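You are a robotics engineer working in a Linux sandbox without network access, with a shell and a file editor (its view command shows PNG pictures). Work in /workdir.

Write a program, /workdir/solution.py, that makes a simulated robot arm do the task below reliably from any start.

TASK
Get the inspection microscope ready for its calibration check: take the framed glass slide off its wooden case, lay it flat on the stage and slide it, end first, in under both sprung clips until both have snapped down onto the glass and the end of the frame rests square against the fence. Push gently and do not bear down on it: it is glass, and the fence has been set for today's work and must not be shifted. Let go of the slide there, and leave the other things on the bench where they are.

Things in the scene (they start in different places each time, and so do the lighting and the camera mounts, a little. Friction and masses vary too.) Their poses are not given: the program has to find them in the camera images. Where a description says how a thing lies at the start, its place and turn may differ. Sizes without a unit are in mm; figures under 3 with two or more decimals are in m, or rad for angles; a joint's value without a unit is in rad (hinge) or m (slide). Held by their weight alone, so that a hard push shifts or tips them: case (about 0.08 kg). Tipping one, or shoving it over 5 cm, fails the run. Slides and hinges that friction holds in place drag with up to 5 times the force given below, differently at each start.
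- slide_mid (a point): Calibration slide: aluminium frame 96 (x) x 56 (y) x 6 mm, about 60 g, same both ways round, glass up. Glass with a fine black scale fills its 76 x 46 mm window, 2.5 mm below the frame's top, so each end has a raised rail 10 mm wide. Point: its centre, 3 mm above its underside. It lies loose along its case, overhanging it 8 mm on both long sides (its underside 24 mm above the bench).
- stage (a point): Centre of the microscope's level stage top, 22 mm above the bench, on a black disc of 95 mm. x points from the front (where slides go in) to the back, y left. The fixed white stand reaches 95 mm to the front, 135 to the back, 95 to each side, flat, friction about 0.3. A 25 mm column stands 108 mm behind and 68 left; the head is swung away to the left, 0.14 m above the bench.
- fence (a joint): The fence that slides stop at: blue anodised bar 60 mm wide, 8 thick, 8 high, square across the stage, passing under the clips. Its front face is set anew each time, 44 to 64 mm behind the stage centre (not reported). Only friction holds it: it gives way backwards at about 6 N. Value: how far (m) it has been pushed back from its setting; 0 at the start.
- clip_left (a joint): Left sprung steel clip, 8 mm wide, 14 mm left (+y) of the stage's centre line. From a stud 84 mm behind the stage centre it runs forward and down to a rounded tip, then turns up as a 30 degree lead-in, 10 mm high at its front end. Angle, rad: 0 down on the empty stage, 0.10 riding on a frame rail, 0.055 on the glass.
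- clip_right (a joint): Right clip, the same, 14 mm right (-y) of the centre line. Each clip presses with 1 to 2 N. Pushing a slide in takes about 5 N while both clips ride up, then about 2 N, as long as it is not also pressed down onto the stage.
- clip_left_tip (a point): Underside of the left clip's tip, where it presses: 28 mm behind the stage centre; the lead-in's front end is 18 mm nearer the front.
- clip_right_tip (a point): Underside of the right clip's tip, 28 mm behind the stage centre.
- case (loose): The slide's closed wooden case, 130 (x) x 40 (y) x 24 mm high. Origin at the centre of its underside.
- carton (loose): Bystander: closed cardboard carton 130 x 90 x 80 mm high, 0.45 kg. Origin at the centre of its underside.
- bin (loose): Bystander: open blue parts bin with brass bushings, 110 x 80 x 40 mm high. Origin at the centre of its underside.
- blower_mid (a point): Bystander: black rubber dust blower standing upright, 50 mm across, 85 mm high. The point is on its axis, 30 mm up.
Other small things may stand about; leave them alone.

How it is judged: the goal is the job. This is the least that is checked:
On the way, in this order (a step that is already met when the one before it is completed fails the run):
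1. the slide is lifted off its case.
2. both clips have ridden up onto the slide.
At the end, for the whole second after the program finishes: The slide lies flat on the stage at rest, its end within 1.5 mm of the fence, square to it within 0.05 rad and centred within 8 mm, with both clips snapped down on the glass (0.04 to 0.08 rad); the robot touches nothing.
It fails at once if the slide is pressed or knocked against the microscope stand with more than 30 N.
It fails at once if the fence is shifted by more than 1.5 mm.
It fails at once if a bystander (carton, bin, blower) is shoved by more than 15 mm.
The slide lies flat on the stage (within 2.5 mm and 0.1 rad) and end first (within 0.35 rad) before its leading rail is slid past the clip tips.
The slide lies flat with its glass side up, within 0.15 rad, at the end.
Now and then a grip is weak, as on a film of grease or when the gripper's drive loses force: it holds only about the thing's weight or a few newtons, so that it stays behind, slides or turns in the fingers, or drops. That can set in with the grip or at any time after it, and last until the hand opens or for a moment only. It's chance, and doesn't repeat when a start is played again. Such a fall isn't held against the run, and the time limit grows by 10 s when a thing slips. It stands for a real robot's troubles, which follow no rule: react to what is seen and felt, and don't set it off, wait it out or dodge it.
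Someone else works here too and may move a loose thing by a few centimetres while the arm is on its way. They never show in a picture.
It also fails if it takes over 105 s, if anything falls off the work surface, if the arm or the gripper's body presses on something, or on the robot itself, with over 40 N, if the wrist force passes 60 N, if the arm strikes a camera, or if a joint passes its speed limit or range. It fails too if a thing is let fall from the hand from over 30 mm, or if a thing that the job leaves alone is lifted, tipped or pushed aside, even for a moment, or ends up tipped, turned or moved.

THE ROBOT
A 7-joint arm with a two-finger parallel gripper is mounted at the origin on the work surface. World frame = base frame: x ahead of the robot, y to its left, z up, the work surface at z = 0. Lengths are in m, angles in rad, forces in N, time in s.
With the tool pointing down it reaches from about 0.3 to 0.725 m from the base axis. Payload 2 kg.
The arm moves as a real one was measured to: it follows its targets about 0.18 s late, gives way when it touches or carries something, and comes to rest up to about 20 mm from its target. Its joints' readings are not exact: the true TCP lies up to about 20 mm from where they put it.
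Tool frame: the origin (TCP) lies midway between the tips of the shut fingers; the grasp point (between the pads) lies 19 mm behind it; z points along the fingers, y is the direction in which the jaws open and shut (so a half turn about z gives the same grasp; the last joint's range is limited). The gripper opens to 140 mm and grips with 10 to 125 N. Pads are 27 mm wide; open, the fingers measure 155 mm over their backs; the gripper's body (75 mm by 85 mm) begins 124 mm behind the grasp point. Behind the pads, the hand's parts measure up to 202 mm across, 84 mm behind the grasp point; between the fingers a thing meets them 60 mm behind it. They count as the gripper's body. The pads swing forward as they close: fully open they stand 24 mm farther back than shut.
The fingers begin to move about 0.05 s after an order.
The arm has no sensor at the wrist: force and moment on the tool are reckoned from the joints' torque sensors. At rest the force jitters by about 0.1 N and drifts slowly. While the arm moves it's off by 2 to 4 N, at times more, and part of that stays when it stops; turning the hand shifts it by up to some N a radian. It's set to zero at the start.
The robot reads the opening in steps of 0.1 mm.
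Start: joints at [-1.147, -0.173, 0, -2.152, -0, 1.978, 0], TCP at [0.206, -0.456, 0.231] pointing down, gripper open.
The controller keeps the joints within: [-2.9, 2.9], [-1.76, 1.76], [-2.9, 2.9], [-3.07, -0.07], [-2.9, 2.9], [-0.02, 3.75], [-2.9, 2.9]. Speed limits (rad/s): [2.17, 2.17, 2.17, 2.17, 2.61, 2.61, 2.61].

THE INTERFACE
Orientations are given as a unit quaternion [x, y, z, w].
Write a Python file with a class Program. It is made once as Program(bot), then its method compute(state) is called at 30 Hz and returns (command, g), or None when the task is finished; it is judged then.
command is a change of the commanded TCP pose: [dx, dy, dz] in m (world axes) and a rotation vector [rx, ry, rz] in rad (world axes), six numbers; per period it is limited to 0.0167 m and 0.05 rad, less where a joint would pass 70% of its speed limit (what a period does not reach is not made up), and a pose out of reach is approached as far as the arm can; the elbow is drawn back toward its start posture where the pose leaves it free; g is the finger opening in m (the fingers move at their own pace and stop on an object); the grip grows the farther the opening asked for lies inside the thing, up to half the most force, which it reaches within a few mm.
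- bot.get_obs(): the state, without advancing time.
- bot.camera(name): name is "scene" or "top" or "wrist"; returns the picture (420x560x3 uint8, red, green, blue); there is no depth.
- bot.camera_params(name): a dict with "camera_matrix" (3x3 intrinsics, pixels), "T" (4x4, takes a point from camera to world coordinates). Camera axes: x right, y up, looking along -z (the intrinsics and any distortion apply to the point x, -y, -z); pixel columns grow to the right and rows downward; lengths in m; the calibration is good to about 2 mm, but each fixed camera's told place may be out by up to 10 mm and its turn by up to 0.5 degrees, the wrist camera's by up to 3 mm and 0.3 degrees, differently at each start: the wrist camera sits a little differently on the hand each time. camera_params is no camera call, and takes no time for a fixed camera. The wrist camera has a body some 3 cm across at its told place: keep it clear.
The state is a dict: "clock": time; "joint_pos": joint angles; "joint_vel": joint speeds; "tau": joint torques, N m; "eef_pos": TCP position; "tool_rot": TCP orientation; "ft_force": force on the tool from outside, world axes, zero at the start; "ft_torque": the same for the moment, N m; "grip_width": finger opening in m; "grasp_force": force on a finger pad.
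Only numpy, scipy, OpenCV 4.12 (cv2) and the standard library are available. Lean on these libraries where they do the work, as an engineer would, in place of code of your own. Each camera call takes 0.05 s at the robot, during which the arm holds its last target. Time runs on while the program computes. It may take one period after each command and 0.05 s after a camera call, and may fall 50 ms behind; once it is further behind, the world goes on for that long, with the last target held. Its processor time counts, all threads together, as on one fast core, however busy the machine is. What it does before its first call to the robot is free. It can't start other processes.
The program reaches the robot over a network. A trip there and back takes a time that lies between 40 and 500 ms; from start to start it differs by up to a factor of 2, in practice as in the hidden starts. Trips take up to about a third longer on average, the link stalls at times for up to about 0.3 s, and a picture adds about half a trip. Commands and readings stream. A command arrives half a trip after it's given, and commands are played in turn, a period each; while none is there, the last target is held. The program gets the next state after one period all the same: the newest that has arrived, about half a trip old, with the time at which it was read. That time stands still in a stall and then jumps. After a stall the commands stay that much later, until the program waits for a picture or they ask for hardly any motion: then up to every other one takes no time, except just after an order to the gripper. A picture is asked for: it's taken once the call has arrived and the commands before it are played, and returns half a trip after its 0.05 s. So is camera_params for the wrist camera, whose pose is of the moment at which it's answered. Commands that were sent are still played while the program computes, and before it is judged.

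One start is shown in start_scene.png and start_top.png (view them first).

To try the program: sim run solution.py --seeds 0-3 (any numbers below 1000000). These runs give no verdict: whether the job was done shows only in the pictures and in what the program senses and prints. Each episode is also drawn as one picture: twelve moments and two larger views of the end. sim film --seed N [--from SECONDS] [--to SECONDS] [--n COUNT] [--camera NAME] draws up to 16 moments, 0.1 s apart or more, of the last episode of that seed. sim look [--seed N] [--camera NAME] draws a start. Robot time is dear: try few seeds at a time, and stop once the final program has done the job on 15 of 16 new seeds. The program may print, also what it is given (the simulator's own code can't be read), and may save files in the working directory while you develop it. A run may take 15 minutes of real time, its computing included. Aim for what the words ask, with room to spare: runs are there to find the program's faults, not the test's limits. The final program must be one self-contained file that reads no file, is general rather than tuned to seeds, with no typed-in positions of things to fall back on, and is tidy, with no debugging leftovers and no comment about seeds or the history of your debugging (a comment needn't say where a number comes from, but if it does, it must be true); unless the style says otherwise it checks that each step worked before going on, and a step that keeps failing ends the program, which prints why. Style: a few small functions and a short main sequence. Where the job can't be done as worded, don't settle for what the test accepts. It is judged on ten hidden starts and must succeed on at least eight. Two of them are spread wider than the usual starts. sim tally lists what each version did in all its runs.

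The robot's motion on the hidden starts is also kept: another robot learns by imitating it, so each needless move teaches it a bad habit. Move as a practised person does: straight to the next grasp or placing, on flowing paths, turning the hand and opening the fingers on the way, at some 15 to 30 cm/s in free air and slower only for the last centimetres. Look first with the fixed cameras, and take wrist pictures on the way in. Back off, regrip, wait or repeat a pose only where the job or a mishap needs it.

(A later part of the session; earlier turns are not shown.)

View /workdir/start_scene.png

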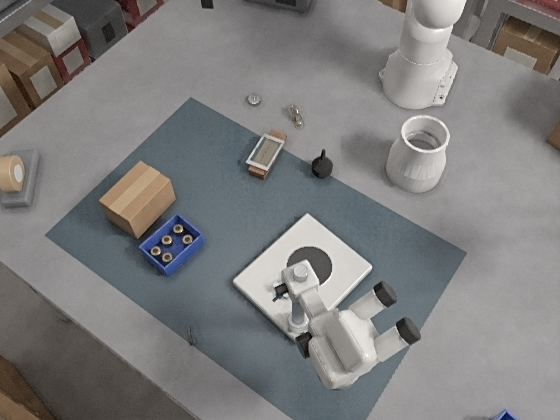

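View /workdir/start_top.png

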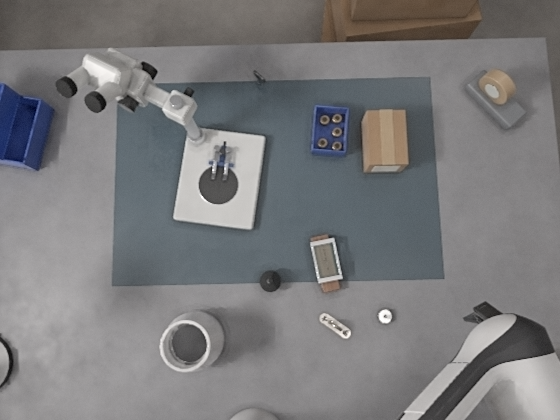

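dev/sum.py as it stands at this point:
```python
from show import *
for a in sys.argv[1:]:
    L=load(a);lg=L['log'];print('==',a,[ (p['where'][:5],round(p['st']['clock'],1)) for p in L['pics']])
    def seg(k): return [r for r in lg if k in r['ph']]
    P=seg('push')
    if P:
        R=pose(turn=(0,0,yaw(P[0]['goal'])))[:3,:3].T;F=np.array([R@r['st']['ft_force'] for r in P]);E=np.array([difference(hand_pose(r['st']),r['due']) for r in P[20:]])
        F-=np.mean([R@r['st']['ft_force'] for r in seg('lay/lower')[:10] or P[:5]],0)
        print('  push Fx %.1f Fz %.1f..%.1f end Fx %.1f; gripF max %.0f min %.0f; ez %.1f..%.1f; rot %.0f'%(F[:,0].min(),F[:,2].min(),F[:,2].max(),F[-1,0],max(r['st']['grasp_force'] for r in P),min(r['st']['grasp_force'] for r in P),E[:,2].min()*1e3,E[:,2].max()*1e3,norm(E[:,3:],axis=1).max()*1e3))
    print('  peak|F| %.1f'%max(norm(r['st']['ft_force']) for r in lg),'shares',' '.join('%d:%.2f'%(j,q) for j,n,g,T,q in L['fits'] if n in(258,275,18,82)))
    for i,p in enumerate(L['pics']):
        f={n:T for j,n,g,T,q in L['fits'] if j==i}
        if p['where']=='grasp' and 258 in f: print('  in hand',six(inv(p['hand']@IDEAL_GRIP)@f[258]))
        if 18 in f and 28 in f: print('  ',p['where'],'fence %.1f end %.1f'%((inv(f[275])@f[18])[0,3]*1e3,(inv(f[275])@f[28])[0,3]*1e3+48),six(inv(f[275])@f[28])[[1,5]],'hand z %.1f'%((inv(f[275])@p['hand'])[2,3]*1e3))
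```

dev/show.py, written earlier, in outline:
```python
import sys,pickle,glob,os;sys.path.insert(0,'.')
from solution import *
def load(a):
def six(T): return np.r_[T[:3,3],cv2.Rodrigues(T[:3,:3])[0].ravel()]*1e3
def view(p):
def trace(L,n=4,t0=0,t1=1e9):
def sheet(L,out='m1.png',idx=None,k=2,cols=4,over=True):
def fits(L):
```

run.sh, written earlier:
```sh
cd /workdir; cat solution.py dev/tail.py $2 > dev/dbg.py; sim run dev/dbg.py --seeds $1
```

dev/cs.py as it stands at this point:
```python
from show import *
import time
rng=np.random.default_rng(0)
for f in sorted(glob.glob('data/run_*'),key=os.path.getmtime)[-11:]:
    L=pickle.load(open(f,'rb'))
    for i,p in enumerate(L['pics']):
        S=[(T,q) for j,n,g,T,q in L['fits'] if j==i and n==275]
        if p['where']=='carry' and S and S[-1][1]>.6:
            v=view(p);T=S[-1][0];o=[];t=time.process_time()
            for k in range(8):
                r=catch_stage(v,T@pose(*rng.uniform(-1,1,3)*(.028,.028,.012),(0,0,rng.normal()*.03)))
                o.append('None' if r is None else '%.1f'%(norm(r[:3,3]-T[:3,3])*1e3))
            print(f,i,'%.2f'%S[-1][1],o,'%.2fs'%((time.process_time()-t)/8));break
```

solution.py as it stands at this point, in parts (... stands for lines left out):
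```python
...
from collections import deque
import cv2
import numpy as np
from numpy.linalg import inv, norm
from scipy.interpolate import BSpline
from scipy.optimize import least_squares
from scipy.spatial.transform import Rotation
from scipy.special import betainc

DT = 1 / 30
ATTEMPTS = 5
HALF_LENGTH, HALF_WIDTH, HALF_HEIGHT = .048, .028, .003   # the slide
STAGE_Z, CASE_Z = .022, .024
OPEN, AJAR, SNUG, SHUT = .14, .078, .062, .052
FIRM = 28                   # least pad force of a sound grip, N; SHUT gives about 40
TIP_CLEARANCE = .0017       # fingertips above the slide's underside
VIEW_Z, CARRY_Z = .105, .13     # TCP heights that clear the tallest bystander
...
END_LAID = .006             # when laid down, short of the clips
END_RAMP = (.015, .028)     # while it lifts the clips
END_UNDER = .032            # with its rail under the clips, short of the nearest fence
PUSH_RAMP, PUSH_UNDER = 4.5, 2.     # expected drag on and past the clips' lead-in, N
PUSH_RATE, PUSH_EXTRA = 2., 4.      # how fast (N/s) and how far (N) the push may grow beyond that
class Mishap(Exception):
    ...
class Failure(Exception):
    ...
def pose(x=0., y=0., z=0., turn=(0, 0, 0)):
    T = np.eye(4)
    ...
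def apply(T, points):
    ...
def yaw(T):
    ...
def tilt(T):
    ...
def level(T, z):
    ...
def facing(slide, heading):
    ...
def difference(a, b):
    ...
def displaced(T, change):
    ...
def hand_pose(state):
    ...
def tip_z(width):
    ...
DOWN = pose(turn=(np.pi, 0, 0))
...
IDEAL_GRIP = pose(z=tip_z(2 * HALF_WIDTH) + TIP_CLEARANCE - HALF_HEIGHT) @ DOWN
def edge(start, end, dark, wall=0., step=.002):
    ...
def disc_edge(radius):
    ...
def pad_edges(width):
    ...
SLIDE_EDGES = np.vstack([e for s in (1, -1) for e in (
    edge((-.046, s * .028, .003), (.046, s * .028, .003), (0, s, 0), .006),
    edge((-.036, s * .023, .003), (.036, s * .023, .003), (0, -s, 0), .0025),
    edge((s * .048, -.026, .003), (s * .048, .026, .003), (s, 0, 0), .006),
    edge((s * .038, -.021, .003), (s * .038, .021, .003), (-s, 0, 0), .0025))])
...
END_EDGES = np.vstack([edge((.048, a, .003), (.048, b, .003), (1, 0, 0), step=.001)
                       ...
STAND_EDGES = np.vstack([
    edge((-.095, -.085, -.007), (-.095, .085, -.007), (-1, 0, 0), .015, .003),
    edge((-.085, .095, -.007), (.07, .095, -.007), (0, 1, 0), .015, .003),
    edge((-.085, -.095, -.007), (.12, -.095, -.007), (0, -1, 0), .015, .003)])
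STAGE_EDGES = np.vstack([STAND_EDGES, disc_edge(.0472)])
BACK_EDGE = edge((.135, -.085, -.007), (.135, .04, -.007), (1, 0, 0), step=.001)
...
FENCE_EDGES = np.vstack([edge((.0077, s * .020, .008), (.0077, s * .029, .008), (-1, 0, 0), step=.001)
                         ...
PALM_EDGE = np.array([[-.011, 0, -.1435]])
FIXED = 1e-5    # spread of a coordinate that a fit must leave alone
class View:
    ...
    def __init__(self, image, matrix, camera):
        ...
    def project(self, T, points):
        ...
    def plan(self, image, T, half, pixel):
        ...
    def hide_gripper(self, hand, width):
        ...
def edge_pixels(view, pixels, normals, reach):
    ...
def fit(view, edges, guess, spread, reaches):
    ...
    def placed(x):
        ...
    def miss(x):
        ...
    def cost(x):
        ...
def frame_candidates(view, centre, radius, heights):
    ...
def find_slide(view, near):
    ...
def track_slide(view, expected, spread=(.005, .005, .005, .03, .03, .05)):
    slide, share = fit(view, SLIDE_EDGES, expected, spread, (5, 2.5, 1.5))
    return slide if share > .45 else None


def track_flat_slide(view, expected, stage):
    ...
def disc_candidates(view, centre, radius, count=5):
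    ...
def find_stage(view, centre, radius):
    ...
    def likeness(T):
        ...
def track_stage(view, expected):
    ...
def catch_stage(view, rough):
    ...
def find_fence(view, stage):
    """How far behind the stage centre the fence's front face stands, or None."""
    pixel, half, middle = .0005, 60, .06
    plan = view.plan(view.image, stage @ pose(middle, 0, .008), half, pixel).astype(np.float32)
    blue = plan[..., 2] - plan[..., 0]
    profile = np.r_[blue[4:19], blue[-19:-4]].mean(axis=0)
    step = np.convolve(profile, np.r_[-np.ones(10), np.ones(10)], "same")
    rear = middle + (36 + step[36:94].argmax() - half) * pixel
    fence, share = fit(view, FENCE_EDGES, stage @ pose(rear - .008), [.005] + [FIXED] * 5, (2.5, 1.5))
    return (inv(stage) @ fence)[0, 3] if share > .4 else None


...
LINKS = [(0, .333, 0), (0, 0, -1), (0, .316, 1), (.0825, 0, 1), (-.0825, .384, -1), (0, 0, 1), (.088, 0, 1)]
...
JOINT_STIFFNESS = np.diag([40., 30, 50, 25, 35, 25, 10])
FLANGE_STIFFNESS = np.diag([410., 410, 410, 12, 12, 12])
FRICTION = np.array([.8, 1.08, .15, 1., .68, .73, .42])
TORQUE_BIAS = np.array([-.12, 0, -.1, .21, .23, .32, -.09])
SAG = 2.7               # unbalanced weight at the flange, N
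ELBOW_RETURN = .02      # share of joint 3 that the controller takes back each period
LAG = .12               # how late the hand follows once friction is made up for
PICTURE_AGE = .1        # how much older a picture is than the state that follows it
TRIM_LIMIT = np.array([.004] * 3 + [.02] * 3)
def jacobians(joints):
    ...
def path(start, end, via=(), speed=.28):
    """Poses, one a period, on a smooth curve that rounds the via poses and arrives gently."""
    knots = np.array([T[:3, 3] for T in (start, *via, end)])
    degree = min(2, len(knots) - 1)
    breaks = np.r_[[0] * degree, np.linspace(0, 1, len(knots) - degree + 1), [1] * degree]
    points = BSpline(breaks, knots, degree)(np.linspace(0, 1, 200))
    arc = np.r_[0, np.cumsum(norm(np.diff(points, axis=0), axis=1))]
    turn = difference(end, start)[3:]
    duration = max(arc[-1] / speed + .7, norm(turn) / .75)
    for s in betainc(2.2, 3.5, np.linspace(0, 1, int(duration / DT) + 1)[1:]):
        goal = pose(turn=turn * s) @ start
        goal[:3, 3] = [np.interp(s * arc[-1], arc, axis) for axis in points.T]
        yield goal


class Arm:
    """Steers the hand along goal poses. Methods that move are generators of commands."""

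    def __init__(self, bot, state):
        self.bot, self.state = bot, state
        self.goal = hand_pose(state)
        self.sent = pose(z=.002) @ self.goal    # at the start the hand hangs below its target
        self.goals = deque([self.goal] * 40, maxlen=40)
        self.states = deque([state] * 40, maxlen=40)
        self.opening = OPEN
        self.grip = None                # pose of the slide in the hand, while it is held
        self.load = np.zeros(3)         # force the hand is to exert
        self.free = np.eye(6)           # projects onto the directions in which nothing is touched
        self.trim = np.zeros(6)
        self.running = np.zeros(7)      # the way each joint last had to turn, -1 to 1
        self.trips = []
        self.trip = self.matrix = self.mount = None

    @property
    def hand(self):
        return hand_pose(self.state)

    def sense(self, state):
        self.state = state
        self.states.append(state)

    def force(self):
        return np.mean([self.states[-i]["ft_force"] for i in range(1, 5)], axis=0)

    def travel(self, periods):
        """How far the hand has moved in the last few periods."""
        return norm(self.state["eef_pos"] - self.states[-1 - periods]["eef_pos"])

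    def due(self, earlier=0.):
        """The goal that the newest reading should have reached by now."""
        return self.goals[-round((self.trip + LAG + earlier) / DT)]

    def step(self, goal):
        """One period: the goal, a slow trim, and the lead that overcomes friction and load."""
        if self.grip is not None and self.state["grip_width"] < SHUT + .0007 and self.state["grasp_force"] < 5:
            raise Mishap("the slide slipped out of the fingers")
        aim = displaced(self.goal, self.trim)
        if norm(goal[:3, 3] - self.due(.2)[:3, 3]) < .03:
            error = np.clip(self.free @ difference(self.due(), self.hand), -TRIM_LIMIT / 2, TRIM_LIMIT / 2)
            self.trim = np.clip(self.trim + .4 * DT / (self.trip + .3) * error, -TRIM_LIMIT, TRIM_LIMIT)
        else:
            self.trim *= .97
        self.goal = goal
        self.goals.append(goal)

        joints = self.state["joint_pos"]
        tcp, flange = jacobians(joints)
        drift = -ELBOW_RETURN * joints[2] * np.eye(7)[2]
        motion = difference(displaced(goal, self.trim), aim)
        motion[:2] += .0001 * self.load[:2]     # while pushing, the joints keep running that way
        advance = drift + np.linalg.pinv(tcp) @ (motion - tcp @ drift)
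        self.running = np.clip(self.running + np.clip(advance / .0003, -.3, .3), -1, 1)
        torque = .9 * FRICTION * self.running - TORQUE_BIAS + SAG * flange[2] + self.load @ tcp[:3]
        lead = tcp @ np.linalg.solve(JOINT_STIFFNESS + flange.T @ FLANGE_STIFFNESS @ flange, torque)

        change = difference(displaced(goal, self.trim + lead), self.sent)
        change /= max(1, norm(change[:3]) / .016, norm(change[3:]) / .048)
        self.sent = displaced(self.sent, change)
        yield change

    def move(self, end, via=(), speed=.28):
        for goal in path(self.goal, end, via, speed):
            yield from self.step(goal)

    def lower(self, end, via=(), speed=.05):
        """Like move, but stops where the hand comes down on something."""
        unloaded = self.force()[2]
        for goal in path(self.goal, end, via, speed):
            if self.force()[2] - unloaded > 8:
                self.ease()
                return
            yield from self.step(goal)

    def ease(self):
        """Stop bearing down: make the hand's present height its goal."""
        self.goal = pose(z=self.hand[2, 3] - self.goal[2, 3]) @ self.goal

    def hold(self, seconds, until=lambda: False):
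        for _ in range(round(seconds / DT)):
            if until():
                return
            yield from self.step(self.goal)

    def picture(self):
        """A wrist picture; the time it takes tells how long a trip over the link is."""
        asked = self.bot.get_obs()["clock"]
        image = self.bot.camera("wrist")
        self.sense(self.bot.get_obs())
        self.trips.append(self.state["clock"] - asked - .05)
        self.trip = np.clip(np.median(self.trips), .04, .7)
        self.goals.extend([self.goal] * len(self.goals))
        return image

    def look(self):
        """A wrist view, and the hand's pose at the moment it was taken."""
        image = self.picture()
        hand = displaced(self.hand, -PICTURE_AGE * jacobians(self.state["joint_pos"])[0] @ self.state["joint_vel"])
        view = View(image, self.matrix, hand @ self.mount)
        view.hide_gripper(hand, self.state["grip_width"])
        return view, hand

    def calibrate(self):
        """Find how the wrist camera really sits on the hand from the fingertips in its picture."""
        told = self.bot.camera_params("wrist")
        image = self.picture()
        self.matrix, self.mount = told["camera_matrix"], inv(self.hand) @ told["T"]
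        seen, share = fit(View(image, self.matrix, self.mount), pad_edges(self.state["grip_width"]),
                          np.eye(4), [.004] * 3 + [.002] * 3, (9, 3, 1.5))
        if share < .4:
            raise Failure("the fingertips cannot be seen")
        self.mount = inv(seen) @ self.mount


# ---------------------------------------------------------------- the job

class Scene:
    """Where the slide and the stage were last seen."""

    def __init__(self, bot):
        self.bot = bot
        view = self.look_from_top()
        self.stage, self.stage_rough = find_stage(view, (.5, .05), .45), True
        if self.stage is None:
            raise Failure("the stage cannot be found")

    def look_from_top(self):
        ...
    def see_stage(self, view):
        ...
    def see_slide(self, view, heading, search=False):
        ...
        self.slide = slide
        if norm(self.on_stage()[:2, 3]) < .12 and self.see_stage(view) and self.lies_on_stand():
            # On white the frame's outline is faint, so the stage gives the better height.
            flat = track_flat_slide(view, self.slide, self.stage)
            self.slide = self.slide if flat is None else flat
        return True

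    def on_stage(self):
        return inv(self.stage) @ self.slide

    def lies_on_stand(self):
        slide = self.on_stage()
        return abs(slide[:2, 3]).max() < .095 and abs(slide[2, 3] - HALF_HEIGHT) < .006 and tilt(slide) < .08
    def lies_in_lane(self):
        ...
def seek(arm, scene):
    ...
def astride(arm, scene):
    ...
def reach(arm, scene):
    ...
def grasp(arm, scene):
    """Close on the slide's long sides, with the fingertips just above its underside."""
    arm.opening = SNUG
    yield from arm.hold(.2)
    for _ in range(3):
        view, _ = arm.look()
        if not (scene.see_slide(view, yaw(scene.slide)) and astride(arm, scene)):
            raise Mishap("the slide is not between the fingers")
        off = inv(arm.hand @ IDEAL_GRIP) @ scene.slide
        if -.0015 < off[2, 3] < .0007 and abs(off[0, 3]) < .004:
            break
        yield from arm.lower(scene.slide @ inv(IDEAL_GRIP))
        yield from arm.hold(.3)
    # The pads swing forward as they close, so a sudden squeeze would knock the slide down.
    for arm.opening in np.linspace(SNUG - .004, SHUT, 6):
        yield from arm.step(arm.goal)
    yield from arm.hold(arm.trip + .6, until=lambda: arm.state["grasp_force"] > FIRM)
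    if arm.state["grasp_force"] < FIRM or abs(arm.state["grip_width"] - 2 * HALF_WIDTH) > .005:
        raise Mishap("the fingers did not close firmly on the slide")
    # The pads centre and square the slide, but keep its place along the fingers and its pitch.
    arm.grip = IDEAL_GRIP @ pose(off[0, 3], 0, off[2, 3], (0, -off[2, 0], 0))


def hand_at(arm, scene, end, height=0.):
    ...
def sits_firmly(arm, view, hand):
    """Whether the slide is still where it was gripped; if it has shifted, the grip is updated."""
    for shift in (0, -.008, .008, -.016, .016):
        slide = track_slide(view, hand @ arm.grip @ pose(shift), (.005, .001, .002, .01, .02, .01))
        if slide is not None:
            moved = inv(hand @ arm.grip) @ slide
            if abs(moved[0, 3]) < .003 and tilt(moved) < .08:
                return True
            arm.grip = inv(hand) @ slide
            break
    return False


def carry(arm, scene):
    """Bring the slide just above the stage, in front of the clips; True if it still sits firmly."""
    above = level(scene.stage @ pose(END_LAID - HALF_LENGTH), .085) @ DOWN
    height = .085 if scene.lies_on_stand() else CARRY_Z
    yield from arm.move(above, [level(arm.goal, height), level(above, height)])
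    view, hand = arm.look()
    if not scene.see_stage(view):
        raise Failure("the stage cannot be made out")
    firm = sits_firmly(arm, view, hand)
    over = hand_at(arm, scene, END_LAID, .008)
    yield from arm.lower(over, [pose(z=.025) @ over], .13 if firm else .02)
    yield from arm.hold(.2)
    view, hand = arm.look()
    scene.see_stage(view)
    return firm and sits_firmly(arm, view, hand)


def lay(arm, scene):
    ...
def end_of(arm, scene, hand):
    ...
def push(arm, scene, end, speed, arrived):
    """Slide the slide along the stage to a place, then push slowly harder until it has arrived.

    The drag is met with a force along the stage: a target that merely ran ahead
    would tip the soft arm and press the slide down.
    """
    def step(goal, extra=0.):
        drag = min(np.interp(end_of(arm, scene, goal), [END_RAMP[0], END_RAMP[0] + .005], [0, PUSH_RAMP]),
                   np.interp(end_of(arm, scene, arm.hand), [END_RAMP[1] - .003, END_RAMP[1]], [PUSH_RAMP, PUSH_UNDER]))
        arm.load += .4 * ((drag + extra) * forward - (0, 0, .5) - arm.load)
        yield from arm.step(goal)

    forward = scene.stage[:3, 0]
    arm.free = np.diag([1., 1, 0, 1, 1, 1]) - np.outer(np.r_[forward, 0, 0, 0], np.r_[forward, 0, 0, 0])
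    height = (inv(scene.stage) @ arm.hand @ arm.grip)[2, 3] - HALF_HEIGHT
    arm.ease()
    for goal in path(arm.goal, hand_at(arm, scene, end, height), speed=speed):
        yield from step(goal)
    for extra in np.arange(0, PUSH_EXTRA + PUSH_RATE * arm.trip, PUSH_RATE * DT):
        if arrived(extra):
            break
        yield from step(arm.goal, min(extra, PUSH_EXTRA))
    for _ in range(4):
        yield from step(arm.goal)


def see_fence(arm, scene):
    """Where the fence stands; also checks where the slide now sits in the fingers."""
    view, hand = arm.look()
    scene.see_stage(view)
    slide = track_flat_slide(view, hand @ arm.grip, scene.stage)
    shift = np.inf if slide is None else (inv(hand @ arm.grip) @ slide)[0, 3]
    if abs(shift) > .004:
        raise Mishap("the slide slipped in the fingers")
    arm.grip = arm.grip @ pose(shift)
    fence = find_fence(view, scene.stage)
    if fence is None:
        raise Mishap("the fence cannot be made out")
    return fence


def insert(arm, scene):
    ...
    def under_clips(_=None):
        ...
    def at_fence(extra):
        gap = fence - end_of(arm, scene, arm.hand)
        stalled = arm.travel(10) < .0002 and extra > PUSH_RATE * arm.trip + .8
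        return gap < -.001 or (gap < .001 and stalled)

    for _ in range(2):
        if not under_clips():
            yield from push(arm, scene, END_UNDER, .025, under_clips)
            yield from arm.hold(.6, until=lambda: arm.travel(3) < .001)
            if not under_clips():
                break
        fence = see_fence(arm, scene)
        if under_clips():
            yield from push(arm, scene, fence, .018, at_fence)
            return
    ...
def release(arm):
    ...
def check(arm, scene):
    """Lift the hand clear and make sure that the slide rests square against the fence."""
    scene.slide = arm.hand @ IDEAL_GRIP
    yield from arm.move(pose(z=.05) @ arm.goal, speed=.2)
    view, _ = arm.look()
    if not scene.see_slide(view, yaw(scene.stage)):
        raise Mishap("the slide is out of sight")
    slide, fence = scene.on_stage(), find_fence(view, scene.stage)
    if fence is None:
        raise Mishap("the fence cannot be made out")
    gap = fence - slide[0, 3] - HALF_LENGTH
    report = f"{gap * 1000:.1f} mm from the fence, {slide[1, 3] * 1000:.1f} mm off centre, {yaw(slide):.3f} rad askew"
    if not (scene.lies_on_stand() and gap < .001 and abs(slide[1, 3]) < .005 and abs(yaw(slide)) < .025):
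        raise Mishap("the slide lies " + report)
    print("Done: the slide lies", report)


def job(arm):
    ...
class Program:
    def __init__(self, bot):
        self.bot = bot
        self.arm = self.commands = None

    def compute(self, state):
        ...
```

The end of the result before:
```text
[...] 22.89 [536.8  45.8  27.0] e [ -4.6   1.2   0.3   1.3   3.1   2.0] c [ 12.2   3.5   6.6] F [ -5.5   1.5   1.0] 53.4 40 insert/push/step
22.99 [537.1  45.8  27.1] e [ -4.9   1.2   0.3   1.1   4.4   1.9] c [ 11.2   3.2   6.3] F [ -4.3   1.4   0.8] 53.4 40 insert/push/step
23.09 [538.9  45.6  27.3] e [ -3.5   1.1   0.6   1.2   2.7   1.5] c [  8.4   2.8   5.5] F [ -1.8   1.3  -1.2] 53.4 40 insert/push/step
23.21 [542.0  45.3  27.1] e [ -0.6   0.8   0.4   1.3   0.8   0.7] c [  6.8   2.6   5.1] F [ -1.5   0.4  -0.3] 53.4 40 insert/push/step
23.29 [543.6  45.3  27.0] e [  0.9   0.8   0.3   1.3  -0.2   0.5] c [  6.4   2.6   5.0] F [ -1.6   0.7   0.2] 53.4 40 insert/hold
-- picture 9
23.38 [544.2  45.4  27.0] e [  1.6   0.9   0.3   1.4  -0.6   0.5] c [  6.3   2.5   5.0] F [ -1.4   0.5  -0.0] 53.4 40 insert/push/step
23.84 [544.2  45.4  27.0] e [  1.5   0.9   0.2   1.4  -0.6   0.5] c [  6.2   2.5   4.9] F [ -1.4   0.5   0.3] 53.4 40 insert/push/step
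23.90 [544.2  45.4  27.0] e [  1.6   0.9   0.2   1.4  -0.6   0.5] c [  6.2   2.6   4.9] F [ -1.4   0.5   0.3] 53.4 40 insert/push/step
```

```bash
cd /workdir && python3 - <<'E'
s=open('solution.py').read()
def r(a,b):
    global s
    assert s.count(a)==1,a
    s=s.replace(a,b)
r("ATTEMPTS = 5","ATTEMPTS = 7")
r("""    def step(goal, extra=0.):
""","""    def step(goal, extra=0.):
        if arm.state["grasp_force"] < FIRM:
            raise Mishap("the grip went slack")
""")
r("if -.0015 < off[2, 3] < .0007","if -.0017 < off[2, 3] < .0007")
open('solution.py','w').write(s)
E
sh dev/run.sh 13,58,114 | tee out.txt | grep -v drawn; python3 dev/sum.py $(grep -o 'run_[0-9]*' out.txt | cut -c5-)
```

```text
seed 13: ran (21.53 s, 0.22 s of it while the program computed)
  peaks (forces smoothed over 0.04 s; joint_speed as a share of its limit): {'wrist_N': 8.55, 'joint_speed': 0.47}
  printed:
    Done: the slide lies -0.1 mm from the fence, -0.1 mm off centre, -0.001 rad askew
    /workdir/data/run_221077233.pkl trip 0.40
seed 58: ran (23.32 s, 0.17 s of it while the program computed)
  peaks (forces smoothed over 0.04 s; joint_speed as a share of its limit): {'wrist_N': 8.08, 'joint_speed': 0.28}
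  printed:
    Done: the slide lies -0.3 mm from the fence, 1.4 mm off centre, 0.001 rad askew
    /workdir/data/run_221081036.pkl trip 0.28
seed 114: ran (20.83 s, 0.21 s of it while the program computed)
  peaks (forces smoothed over 0.04 s; joint_speed as a share of its limit): {'wrist_N': 8.64, 'joint_speed': 0.41}
  printed:
    Done: the slide lies -0.0 mm from the fence, -0.6 mm off centre, -0.005 rad askew
    /workdir/data/run_221077560.pkl trip 0.33
3 run
== 221077233 [('seek', 3.9), ('reach', 5.5), ('grasp', 7.2), ('carry', 9.9), ('carry', 11.6), ('see_f', 15.7), ('check', 20.1)]
  push Fx -8.9 Fz -4.6..15.6 end Fx -2.9; gripF max 52 min 41; ez -0.0..0.7; rot 9
  peak|F| 17.5 shares -1:0.85 0:1.00 1:0.88 2:0.92 3:0.72 3:0.64 4:0.86 4:0.73 5:0.75 5:0.74 5:1.00 6:0.82 6:0.82 6:0.82 6:1.00
  in hand [  0.9   0.3  -1.0   3.5 -13.3  -0.1]
   see_fence fence 44.6 end 35.1 [ -0.7  -8.5] hand z -0.5
   check fence 44.4 end 44.6 [ -0.1  -0.6] hand z 50.0
== 221081036 [('seek', 2.8), ('reach', 4.5), ('grasp', 6.0), ('carry', 9.7), ('carry', 11.3), ('see_f', 16.2), ('check', 21.9)]
  push Fx -10.4 Fz -4.6..10.7 end Fx -5.6; gripF max 50 min 41; ez -0.1..0.5; rot 9
  peak|F| 15.9 shares -1:0.85 0:0.98 1:0.98 2:0.92 3:0.90 3:0.75 4:0.93 4:0.87 5:0.89 5:0.76 5:0.44 6:0.86 6:0.94 6:0.85 6:0.56
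  in hand [  0.1   0.2   0.6  -1.7  -8.4   2.3]
   see_fence fence 60.7 end 34.3 [ -1.8   0.4] hand z 0.1
   check fence 60.3 end 60.5 [  1.4   1.0] hand z 50.9
== 221077560 [('seek', 3.5), ('reach', 5.2), ('grasp', 6.8), ('carry', 9.6), ('carry', 11.3), ('see_f', 14.9), ('check', 19.4)]
  push Fx -9.1 Fz -4.7..11.6 end Fx -5.6; gripF max 49 min 41; ez -0.0..0.6; rot 8
  peak|F| 14.6 shares -1:0.88 0:1.00 1:0.93 2:0.89 3:0.87 3:0.46 4:0.91 4:0.71 5:0.84 5:0.57 5:0.61 6:0.83 6:0.91 6:0.90 6:1.00
  in hand [  0.7  -0.3  -0.9   6.1 -15.7   2.9]
   see_fence fence 55.6 end 36.3 [ -0.2  -3.7] hand z -0.3
   check fence 55.2 end 55.3 [ -0.6  -5.3] hand z 50.0
```

```bash
cd /workdir && cat > dev/ff.py <<'E'
from show import *
ims=[]
for f in sorted(glob.glob('data/run_*'),key=os.path.getmtime)[-int(sys.argv[1]):]:
    L=pickle.load(open(f,'rb'));row=[]
    for i,p in enumerate(L['pics']):
        F={n:(T,q) for j,n,g,T,q in L['fits'] if j==i}
        if 18 in F and 275 in F:
            v=view(p);S=F[275][0];T=F[18][0]
            E=FENCE_EDGES;u=v.project(T,E[:,:3]);a=v.project(T,E[:,:3]+.001*E[:,3:6])-u;n=a[:,::-1]*(1,-1)/norm(a,axis=1)[:,None];n*=np.sign(((v.project(T,E[:,:3]+.001*E[:,6:9])-u)*n).sum(1))[:,None]
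            s,c,vis=edge_pixels(v,u,n,1.5);print(f[-13:],p['where'][:5],'%.2f'%F[18][1],np.round(((s-u)*n).sum(1),1),c.round())
            c0=u.mean(0).astype(int);im=cv2.resize(p['img'][c0[1]-25:c0[1]+35,c0[0]-45:c0[0]+45],None,fx=5,fy=5,interpolation=cv2.INTER_CUBIC)
            for x in u: cv2.circle(im,tuple(((x-c0+(45,25)+.5)*5-.5).round().astype(int).tolist()),1,(255,0,0),-1)
            cv2.putText(im,f[-9:-4]+' %.2f'%F[18][1],(3,15),0,.5,(255,255,0));ims.append(im)
while len(ims)%3: ims.append(0*ims[0])
cv2.imwrite('m1.png',np.vstack([np.hstack(ims[i:i+3]) for i in range(0,len(ims),3)])[...,::-1])
E
python3 dev/ff.py 6
```

View /workdir/m1.png

```text
220069842.pkl see_f 0.94 [ -0.1  -0.1   0.0   0.4  -0.1  -0.1   0.1   0.5   0.6  -0.0  -0.0   0.0   0.0   0.1   0.0  -0.0  -0.0   0.0] [ 26.0  24.0  25.0  30.0  31.0  35.0  27.0   0.0  12.0  71.0  76.0  74.0  53.0  42.0  47.0  56.0  54.0  37.0]
220069842.pkl check 1.00 [  0.1   0.2   0.1  -0.1   0.1   0.0   0.0   0.0   0.0  -0.1  -0.1   0.0  -0.2  -0.1   0.1  -0.1  -0.1  -0.0] [ 18.0  32.0  30.0  29.0  31.0  34.0  42.0  44.0  34.0  42.0  34.0  29.0  28.0  24.0  36.0  39.0  41.0  37.0]
220073058.pkl see_f 0.76 [ -0.1  -0.0  -0.0  -0.3  -0.5  -0.8  -0.3   1.1  -1.5  -0.0  -0.1  -0.0   0.0  -0.0   0.0   0.0   0.0   0.0] [ 47.0  48.0  49.0  18.0  -0.0   0.0   0.0   6.0  -0.0  39.0  43.0  37.0  48.0  57.0  61.0  70.0  72.0  45.0]
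220073058.pkl check 0.83 [  0.5   1.5   1.5   1.5  -0.0  -0.1  -0.1   0.0  -0.1  -0.1  -0.0  -0.0  -0.2   0.0   0.0   0.1   0.1   0.1] [ 12.0   6.0   0.0   0.0  18.0  30.0  37.0  51.0  43.0  16.0  19.0  31.0  29.0  37.0  56.0  72.0  80.0  56.0]
220108744.pkl see_f 0.61 [ -0.0  -0.1   0.1   0.0  -0.0  -0.0   0.0  -0.0   0.0  -0.0   0.1  -1.5  -1.5  -1.5   0.9  -1.0  -0.9  -0.7] [ 70.0  66.0  65.0  57.0  57.0  60.0  61.0  63.0  45.0  25.0  22.0   0.0   0.0   0.0  18.0  23.0  20.0  15.0]
220108744.pkl check 0.56 [ -0.0   0.0   0.0   0.0  -0.0   0.0  -0.0  -0.0  -0.0   0.0   0.8   1.5   1.3   1.6   1.5  -1.5  -1.3   0.9] [ 47.0  48.0  42.0  40.0  34.0  27.0  33.0  34.0  24.0  18.0   9.0   0.0  12.0  12.0  11.0   0.0  13.0  16.0]
221077233.pkl see_f 1.00 [ -0.0  -0.0  -0.1  -0.0  -0.0   0.0   0.0   0.0   0.0  -0.1   0.1   0.2   0.0  -0.0  -0.0   0.0  -0.0   0.2] [ 55.0  58.0  57.0  55.0  56.0  58.0  64.0  67.0  56.0  37.0  39.0  42.0  38.0  41.0  41.0  49.0  47.0  34.0]
221077233.pkl check 1.00 [  0.1  -0.0   0.1  -0.5  -0.0   0.1   0.1   0.1   0.1  -0.0  -0.0  -0.0  -0.1  -0.1  -0.1   0.0  -0.0  -0.1] [ 36.0  33.0  38.0  38.0  38.0  48.0  59.0  62.0  56.0  38.0  40.0  49.0  42.0  51.0  46.0  54.0  57.0  40.0]
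221077560.pkl see_f 0.61 [ -0.5   0.7   1.1   1.1   1.1   0.9   0.3  -0.4   0.0   0.0  -0.0  -0.0   0.3   0.0  -0.1  -0.0   0.0   0.0] [  9.0  21.0  26.0  13.0  18.0  14.0   0.0   7.0   0.0  53.0  48.0  43.0  29.0  36.0  36.0  38.0  32.0  16.0]
221077560.pkl check 1.00 [ -0.6   0.1   0.2   0.1   0.1   0.1  -0.0   0.1   0.0  -0.5  -0.4  -0.5   0.2   0.2  -0.6  -0.6  -0.6  -0.6] [ 22.0  24.0  29.0  29.0  31.0  34.0  44.0  41.0  33.0  39.0  36.0  38.0  29.0  23.0  33.0  37.0  40.0  27.0]
221081036.pkl see_f 0.44 [  0.0   0.0  -0.2   0.5   0.0  -1.5  -1.0  -0.2   0.6   0.2   1.1  -1.5  -1.5  -1.1   1.0  -0.1  -0.0   0.0] [ 98.0  46.0  -0.0   7.0   0.0   0.0   0.0   0.0   7.0  14.0  13.0   0.0   0.0  25.0  20.0  31.0  44.0  45.0]
221081036.pkl check 0.56 [ -0.4   0.0   0.0  -0.1   0.1   0.1  -0.1  -0.0  -0.8   0.3   0.5   1.2   1.0   1.0  -1.5  -1.5  -1.0  -0.8] [ 36.0  38.0  32.0  27.0  22.0  24.0  23.0  22.0  17.0  14.0  18.0  13.0  18.0  18.0   0.0   0.0  25.0  23.0]
```

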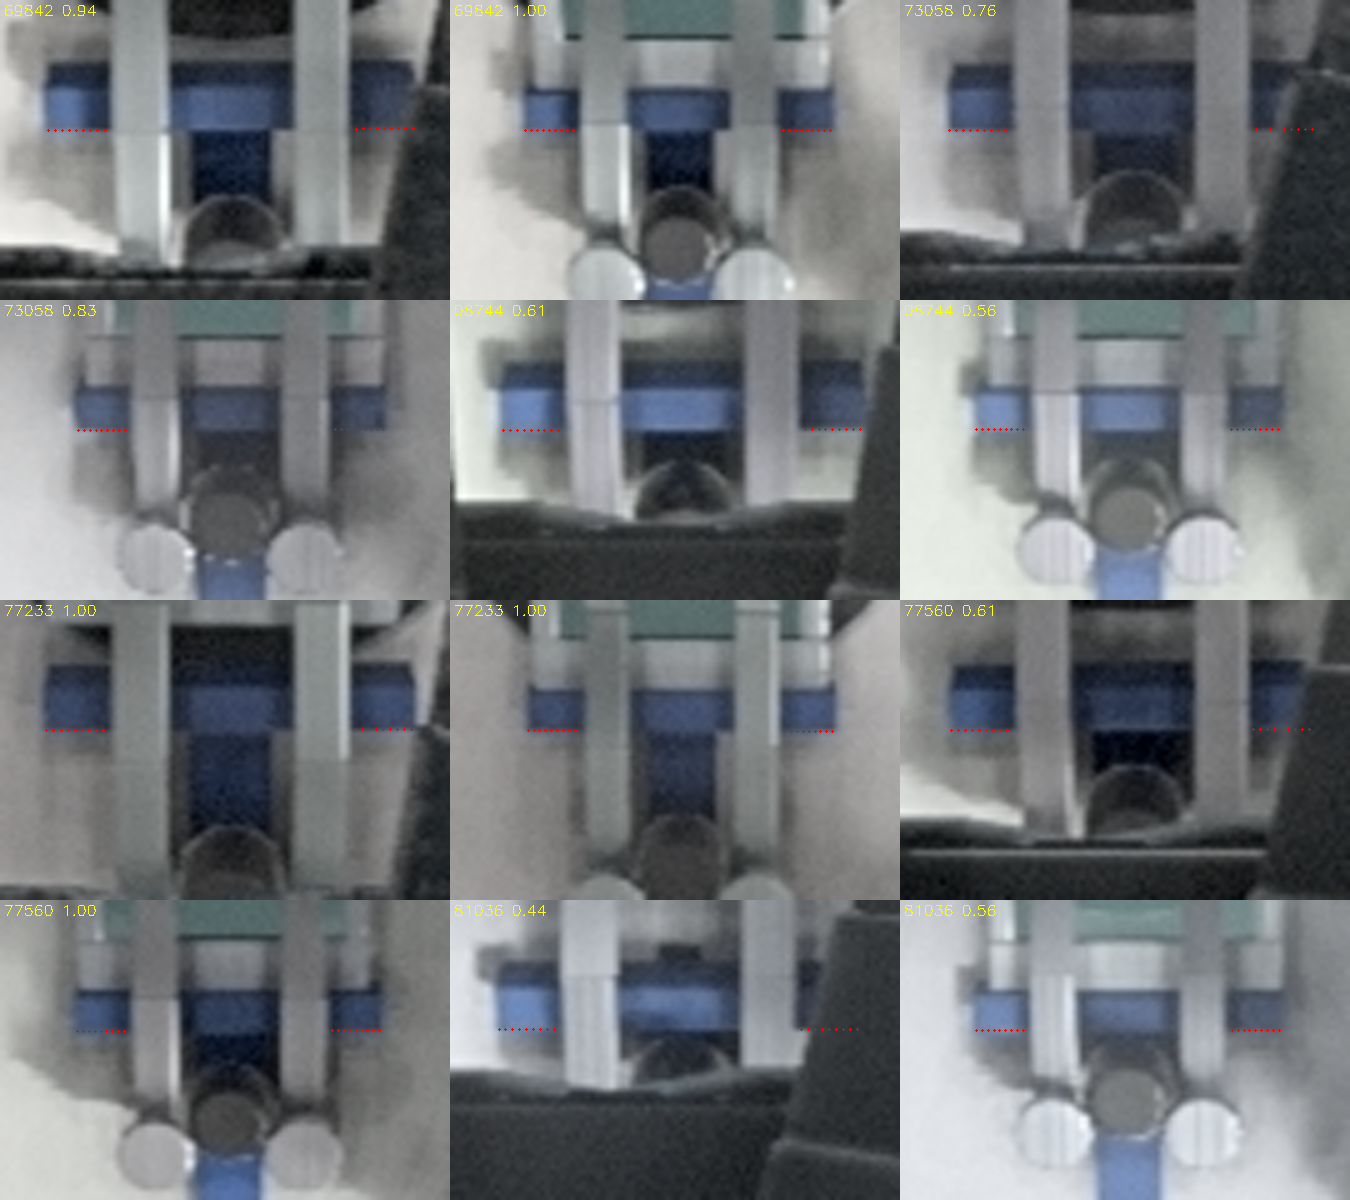

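```bash
cd /workdir && cat > dev/fb.py <<'E'
from show import *
R=[]
for f in sorted(glob.glob('data/run_*'),key=os.path.getmtime):
    L=pickle.load(open(f,'rb'))
    for i,p in enumerate(L['pics']):
        F={n:(T,q) for j,n,g,T,q in L['fits'] if j==i}
        if 18 in F and 275 in F:
            v=view(p);S=F[275][0];T=F[18][0];w=v.white.copy();rgb=p['img'].astype(np.float32);b=rgb[...,2]-rgb[...,0];o=[]
            end=(inv(S)@F[28][0])[0,3]*1e3+48 if 28 in F else np.nan
            for W in (w,-2*b,w-2*b,-250*b/(rgb[...,2]+rgb[...,0]+10)):
                v.white=W;T2,q=fit(v,FENCE_EDGES,T@pose(.0005),[.005]+[FIXED]*5,(2.5,1.5));o+=[(inv(S)@T2)[0,3]*1e3,q*10]
            print(f[-13:-4],p['where'][:5],np.array(o),'%.1f'%end);R.append((f,p['where'],o,end))
D=np.array([np.subtract(a[2],b[2])[::2] for a,b in zip(R,R[1:]) if a[0]==b[0] and b[1]=='check']);G=np.array([np.array(r[2][::2])-r[3] for r in R if r[1]=='check'])
np.set_printoptions(formatter={'float':lambda x:'%5.2f'%x})
print('see-check',D.mean(0),D.std(0));print('gap',np.nanmean(G,0),np.nanstd(G,0));print('min share',np.min([r[2][1::2] for r in R],0))
E
python3 dev/fb.py
```

```text
n_2185186 job [ 61.5   8.9  61.5   7.2  61.5   8.3  61.4   8.9] nan
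n_2194928 gap [ 59.7   9.4  59.7  10.0  59.7  10.0  59.3  10.0] nan
n_2194928 gap [ 59.5  10.0  59.3   9.4  59.4  10.0  59.2  10.0] nan
n_2194928 check [ 59.1  10.0  59.1  10.0  59.1  10.0  59.0  10.0] nan
n_2196013 gap [ 44.8  10.0  44.9  10.0  44.8  10.0  44.8  10.0] 41.1
n_2196013 gap [ 44.5  10.0  44.3  10.0  44.4  10.0  44.3  10.0] 44.7
n_2196013 check [ 44.7  10.0  44.7  10.0  44.7  10.0  44.6  10.0] 44.7
n_2196032 gap [ 54.1   9.4  54.1   7.2  54.1   9.4  54.0   9.4] 36.4
n_2196032 gap [ 54.5  10.0  54.2  10.0  54.5  10.0  54.0  10.0] 54.9
n_2196032 check [ 54.4  10.0  54.3  10.0  54.4  10.0  54.2  10.0] 54.6
n_2196065 gap [ 48.9   7.8  49.7   8.9  48.9   7.2  48.8   7.8] 40.6
n_2196065 gap [ 49.1  10.0  49.2   7.8  49.1  10.0  49.1  10.0] 49.4
n_2196065 check [ 49.0   5.6  49.8   9.4  49.0   5.6  48.8   5.6] 49.4
n_2197866 see_f [ 44.7   8.3  44.6  10.0  44.7   8.3  44.6   8.9] 40.9
n_2197866 check [ 44.5   8.9  44.7   7.2  44.5   7.8  43.8   9.4] 44.1
n_2197884 see_f [ 49.6   8.3  49.6   7.8  49.6   8.3  49.5   8.3] 25.3
n_2197884 check [ 49.0  10.0  48.9  10.0  49.0  10.0  48.9  10.0] 49.1
n_2197895 see_f [ 55.4   8.3  55.3   7.2  55.4   9.4  55.2   8.9] 40.5
n_2197895 check [ 55.6  10.0  55.6  10.0  55.6  10.0  55.5   7.8] 55.3
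219887537 see_f [ 60.8   8.9  60.8   8.3  60.8   9.4  60.7   8.9] 39.6
219887537 check [ 60.5   5.6  60.5   6.1  60.5   5.6  60.5   6.1] 60.8
219890052 see_f [ 53.5   8.3  53.5   7.2  53.5  10.0  53.4   8.9] 40.0
219890052 check [ 53.8  10.0  53.9   7.2  53.8  10.0  53.0   8.3] 53.3
219892110 see_f [ 57.6  10.0  58.3   6.1  57.5   7.8  57.4  10.0] 32.8
219892110 check [ 57.4   8.3  57.3   6.7  57.3   7.2  57.3   8.3] 57.5
219900007 see_f [ 45.9  10.0  45.9   6.1  45.9  10.0  45.3   7.8] 39.7
219900007 check [ 45.7  10.0  45.7   8.9  45.7  10.0  45.5  10.0] 45.7
220069842 see_f [ 50.5   9.4  50.5   8.9  50.6   9.4  50.5   8.3] 35.2
220069842 check [ 50.2  10.0  50.1   8.3  50.1  10.0  50.1   9.4] 50.2
220073058 see_f [ 54.4   7.6  54.4   7.1  54.4   7.6  54.3   7.6] 35.2
220073058 check [ 55.0   8.3  55.0   8.9  55.0   9.4  55.0   9.4] 54.5
220108744 see_f [ 56.3   6.1  56.3   5.6  56.3   7.2  55.7   6.7] 32.5
220108744 check [ 56.4   5.6  56.5   8.3  56.4   6.7  56.4   3.9] 55.9
221077233 see_f [ 44.6  10.0  44.5   8.3  44.6  10.0  44.5  10.0] 35.1
221077233 check [ 44.4  10.0  44.3  10.0  44.4  10.0  44.3  10.0] 44.6
221077560 see_f [ 55.6   6.1  55.6   7.2  55.6   7.2  55.5   5.6] 36.3
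221077560 check [ 55.2  10.0  55.9   7.2  55.2   8.3  55.0   7.8] 55.3
221081036 see_f [ 60.7   4.4  60.8   6.1  60.8   5.0  60.8   3.9] 34.3
221081036 check [ 60.3   5.6  61.2   5.6  60.3   6.1  60.2   6.7] 60.5
see-check [ 0.11 -0.03  0.11  0.11] [ 0.30  0.43  0.32  0.43]
gap [ 0.03  0.18  0.03 -0.16] [ 0.28  0.36  0.30  0.28]
min share [ 4.44  5.56  5.00  3.89]
```

```bash
cd /workdir && python3 - <<'E'
s=open('solution.py').read()
def r(a,b):
    global s
    assert s.count(a)==1,a
    s=s.replace(a,b)
r("[0, 3] if share > .4 else None","[0, 3] if share > .35 else None")
r('"""Where the slide and the stage were last seen."""','"""Where the slide, the stage and the fence were last seen."""')
r("""        self.bot = bot
        view = self.look_from_top()""","""        self.bot, self.fence = bot, None
        view = self.look_from_top()""")
r("""    def on_stage(self):""","""    def see_fence(self, view):
        fence = find_fence(view, self.stage)
        self.fence = self.fence if fence is None else fence

    def on_stage(self):""")
r('''def see_fence(arm, scene):
    """Where the fence stands; also checks where the slide now sits in the fingers."""''','''def survey(arm, scene):
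    """Look for the fence, and check where the slide now sits in the fingers."""''')
r("""    fence = find_fence(view, scene.stage)
    if fence is None:
        raise Mishap("the fence cannot be made out")
    return fence
""","""    scene.see_fence(view)
""")
r("gap = fence - end_of(","gap = scene.fence - end_of(")
r("""        fence = see_fence(arm, scene)
        if under_clips():
            yield from push(arm, scene, fence, .018, at_fence)
""","""        survey(arm, scene)
        if scene.fence is None:
            return      # the hand hides it; the check will see it from higher up
        if under_clips():
            yield from push(arm, scene, scene.fence, .018, at_fence)
""")
r("""    slide, fence = scene.on_stage(), find_fence(view, scene.stage)
    if fence is None:
        raise Mishap("the fence cannot be made out")
    gap = fence - slide""","""    scene.see_fence(view)
    if scene.fence is None:
        raise Mishap("the fence cannot be made out")
    slide = scene.on_stage()
    gap = scene.fence - slide""")
r("return slide if share > .45 else None","return slide if share > .4 else None")
open('solution.py','w').write(s)
E
cat > dev/blind.py <<'E'
_ff=find_fence
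def find_fence(view,stage):
    return None if sys._getframe(2).f_code.co_name=='survey' else _ff(view,stage)
E
python3 - <<'E'
import sys;sys.path.insert(0,'/workdir/dev');import os;os.chdir('/workdir')
from show import *
# false-accept check for the in-hand tracker: share when the guess is wrong
for a in ['221077560','221081036','220069842','220073058']:
    L=load(a)
    for i,p in enumerate(L['pics']):
        if p['where']=='carry':
            g=[g for j,n,g,T,q in L['fits'] if j==i and n==258][0];v=view(p)
            print(a,i,[('%.2f'%q,'%.1f'%((inv(g)@T)[0,3]*1e3)) for T,q in (fit(v,SLIDE_EDGES,g@pose(s),(.005,.001,.002,.01,.02,.01),(5,2.5,1.5)) for s in (0,.004,.008,-.008,.016,-.016))])
E
```

```text
221077560 3 [('0.46', '0.3'), ('0.46', '0.2'), ('0.35', '10.0'), ('0.33', '-5.1'), ('0.31', '16.8'), ('0.21', '-16.4')]
221077560 4 [('0.71', '-0.6'), ('0.67', '-0.7'), ('0.48', '7.6'), ('0.49', '-11.4'), ('0.39', '16.0'), ('0.49', '-11.4')]
221081036 3 [('0.75', '0.5'), ('0.75', '0.5'), ('0.47', '12.3'), ('0.37', '-10.7'), ('0.39', '17.0'), ('0.32', '-16.9')]
221081036 4 [('0.87', '-0.0'), ('0.87', '-0.0'), ('0.58', '8.3'), ('0.59', '-6.7'), ('0.53', '12.3'), ('0.56', '-14.0')]
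220069842 3 [('0.51', '-0.7'), ('0.51', '-0.7'), ('0.37', '9.8'), ('0.23', '-9.7'), ('0.34', '19.7'), ('0.23', '-15.4')]
220069842 4 [('0.76', '-1.2'), ('0.74', '-1.2'), ('0.46', '11.4'), ('0.50', '-6.0'), ('0.52', '13.4'), ('0.50', '-13.9')]
220073058 4 [('0.60', '0.4'), ('0.60', '0.4'), ('0.44', '12.4'), ('0.23', '-10.0'), ('0.46', '12.5'), ('0.22', '-12.0')]
220073058 5 [('0.73', '1.7'), ('0.74', '1.7'), ('0.51', '9.5'), ('0.45', '-8.0'), ('0.52', '13.2'), ('0.33', '-13.1')]
```

```bash
cd /workdir && python3 - <<'E'
s=open('solution.py').read()
def r(a,b):
    global s
    assert s.count(a)==1,a
    s=s.replace(a,b)
r("""    slide, share = fit(view, SLIDE_EDGES, expected, spread, (5, 2.5, 1.5))
    return slide if share > .4 else None
""","""    \"\"\"The slide near its expected pose, or None. Its long sides match at any shift, so shifts are compared.\"\"\"
    best, most = None, .42
    for shift in sorted(np.arange(-5, 6) * .007, key=abs):
        slide, share = fit(view, SLIDE_EDGES, expected @ pose(shift), spread, (5, 2.5, 1.5))
        if share > .72:
            return slide
        if share > most:
            best, most = slide, share + .02
    return best
""")
i=s.index("    for shift in (0, -.008");j=s.index("def carry(")
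s=s[:i]+"""    slide = track_slide(view, hand @ arm.grip, (.005, .001, .002, .01, .02, .01))
    if slide is None:
        return False
    moved = inv(hand @ arm.grip) @ slide
    if abs(moved[0, 3]) < .003 and tilt(moved) < .08:
        return True
    arm.grip = inv(hand) @ slide
    return False


"""+s[j:]
open('solution.py','w').write(s)
E
cat > dev/tr.py <<'E'
from show import *
import time
rng=np.random.default_rng(0);bad=0;N=0;ts=[]
for f in sorted(glob.glob('data/run_*'),key=os.path.getmtime)[-13:]:
    L=pickle.load(open(f,'rb'))
    for i,p in enumerate(L['pics']):
        G=[(g,T,q) for j,n,g,T,q in L['fits'] if j==i and n==258]
        if not G or p['where'] in('job','seek'): continue
        g,T,q=max(G,key=lambda x:x[2]);v=view(p);w=p['where']
        sp={'carry':(.005,.001,.002,.01,.02,.01),'see_fence':(.005,.005,FIXED,FIXED,FIXED,.05)}.get(w,(.005,.005,.005,.03,.03,.05));o=[]
        for s in (0,*rng.uniform(-.035,.035,5)):
            t=time.process_time();r=track_slide(v,g@pose(s),sp)
            if s==0: ts.append(time.process_time()-t)
            o.append(99 if r is None else (inv(T)@r)[0,3]*1e3)
        N+=6;b=(abs(np.array(o))>1.5);bad+=b.sum()
        if b.any(): print(f[-13:],i,w,'%.2f'%q,np.array(o))
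print(bad,N,np.percentile(ts,[50,80,100])*1e3)
E
python3 dev/tr.py
```

```text
n_2197866.pkl 1 reach 0.97 [  0.0   6.9   0.0  -0.0  -7.2   6.9]
n_2197866.pkl 2 grasp 0.94 [ -0.0   6.8   6.8   6.8   0.0   0.0]
219887537.pkl 1 reach 0.98 [  0.0  -0.0  -0.0  14.4  14.4  -0.0]
219890052.pkl 1 reach 0.98 [  0.0  -0.0   7.4  -0.0  -0.0   0.0]
219890052.pkl 2 grasp 0.90 [  0.0   7.4   0.0   7.4   0.0   7.4]
219892110.pkl 7 carry 0.58 [ -0.0   1.8  -0.0   1.9   0.0  -0.0]
220069842.pkl 1 reach 1.00 [ -0.0   8.4  -0.0   8.4   0.0   0.0]
220069842.pkl 2 grasp 1.00 [ -0.0  -8.5  -0.0  -0.0  -2.2  -2.2]
221077233.pkl 3 carry 0.64 [ -0.0  -1.9   0.0   0.0  -1.8  -1.8]
221081036.pkl 1 reach 0.98 [  0.0   7.5   7.5   7.5  -8.1   7.5]
27 576 [ 13.7 113.1 255.9]
```

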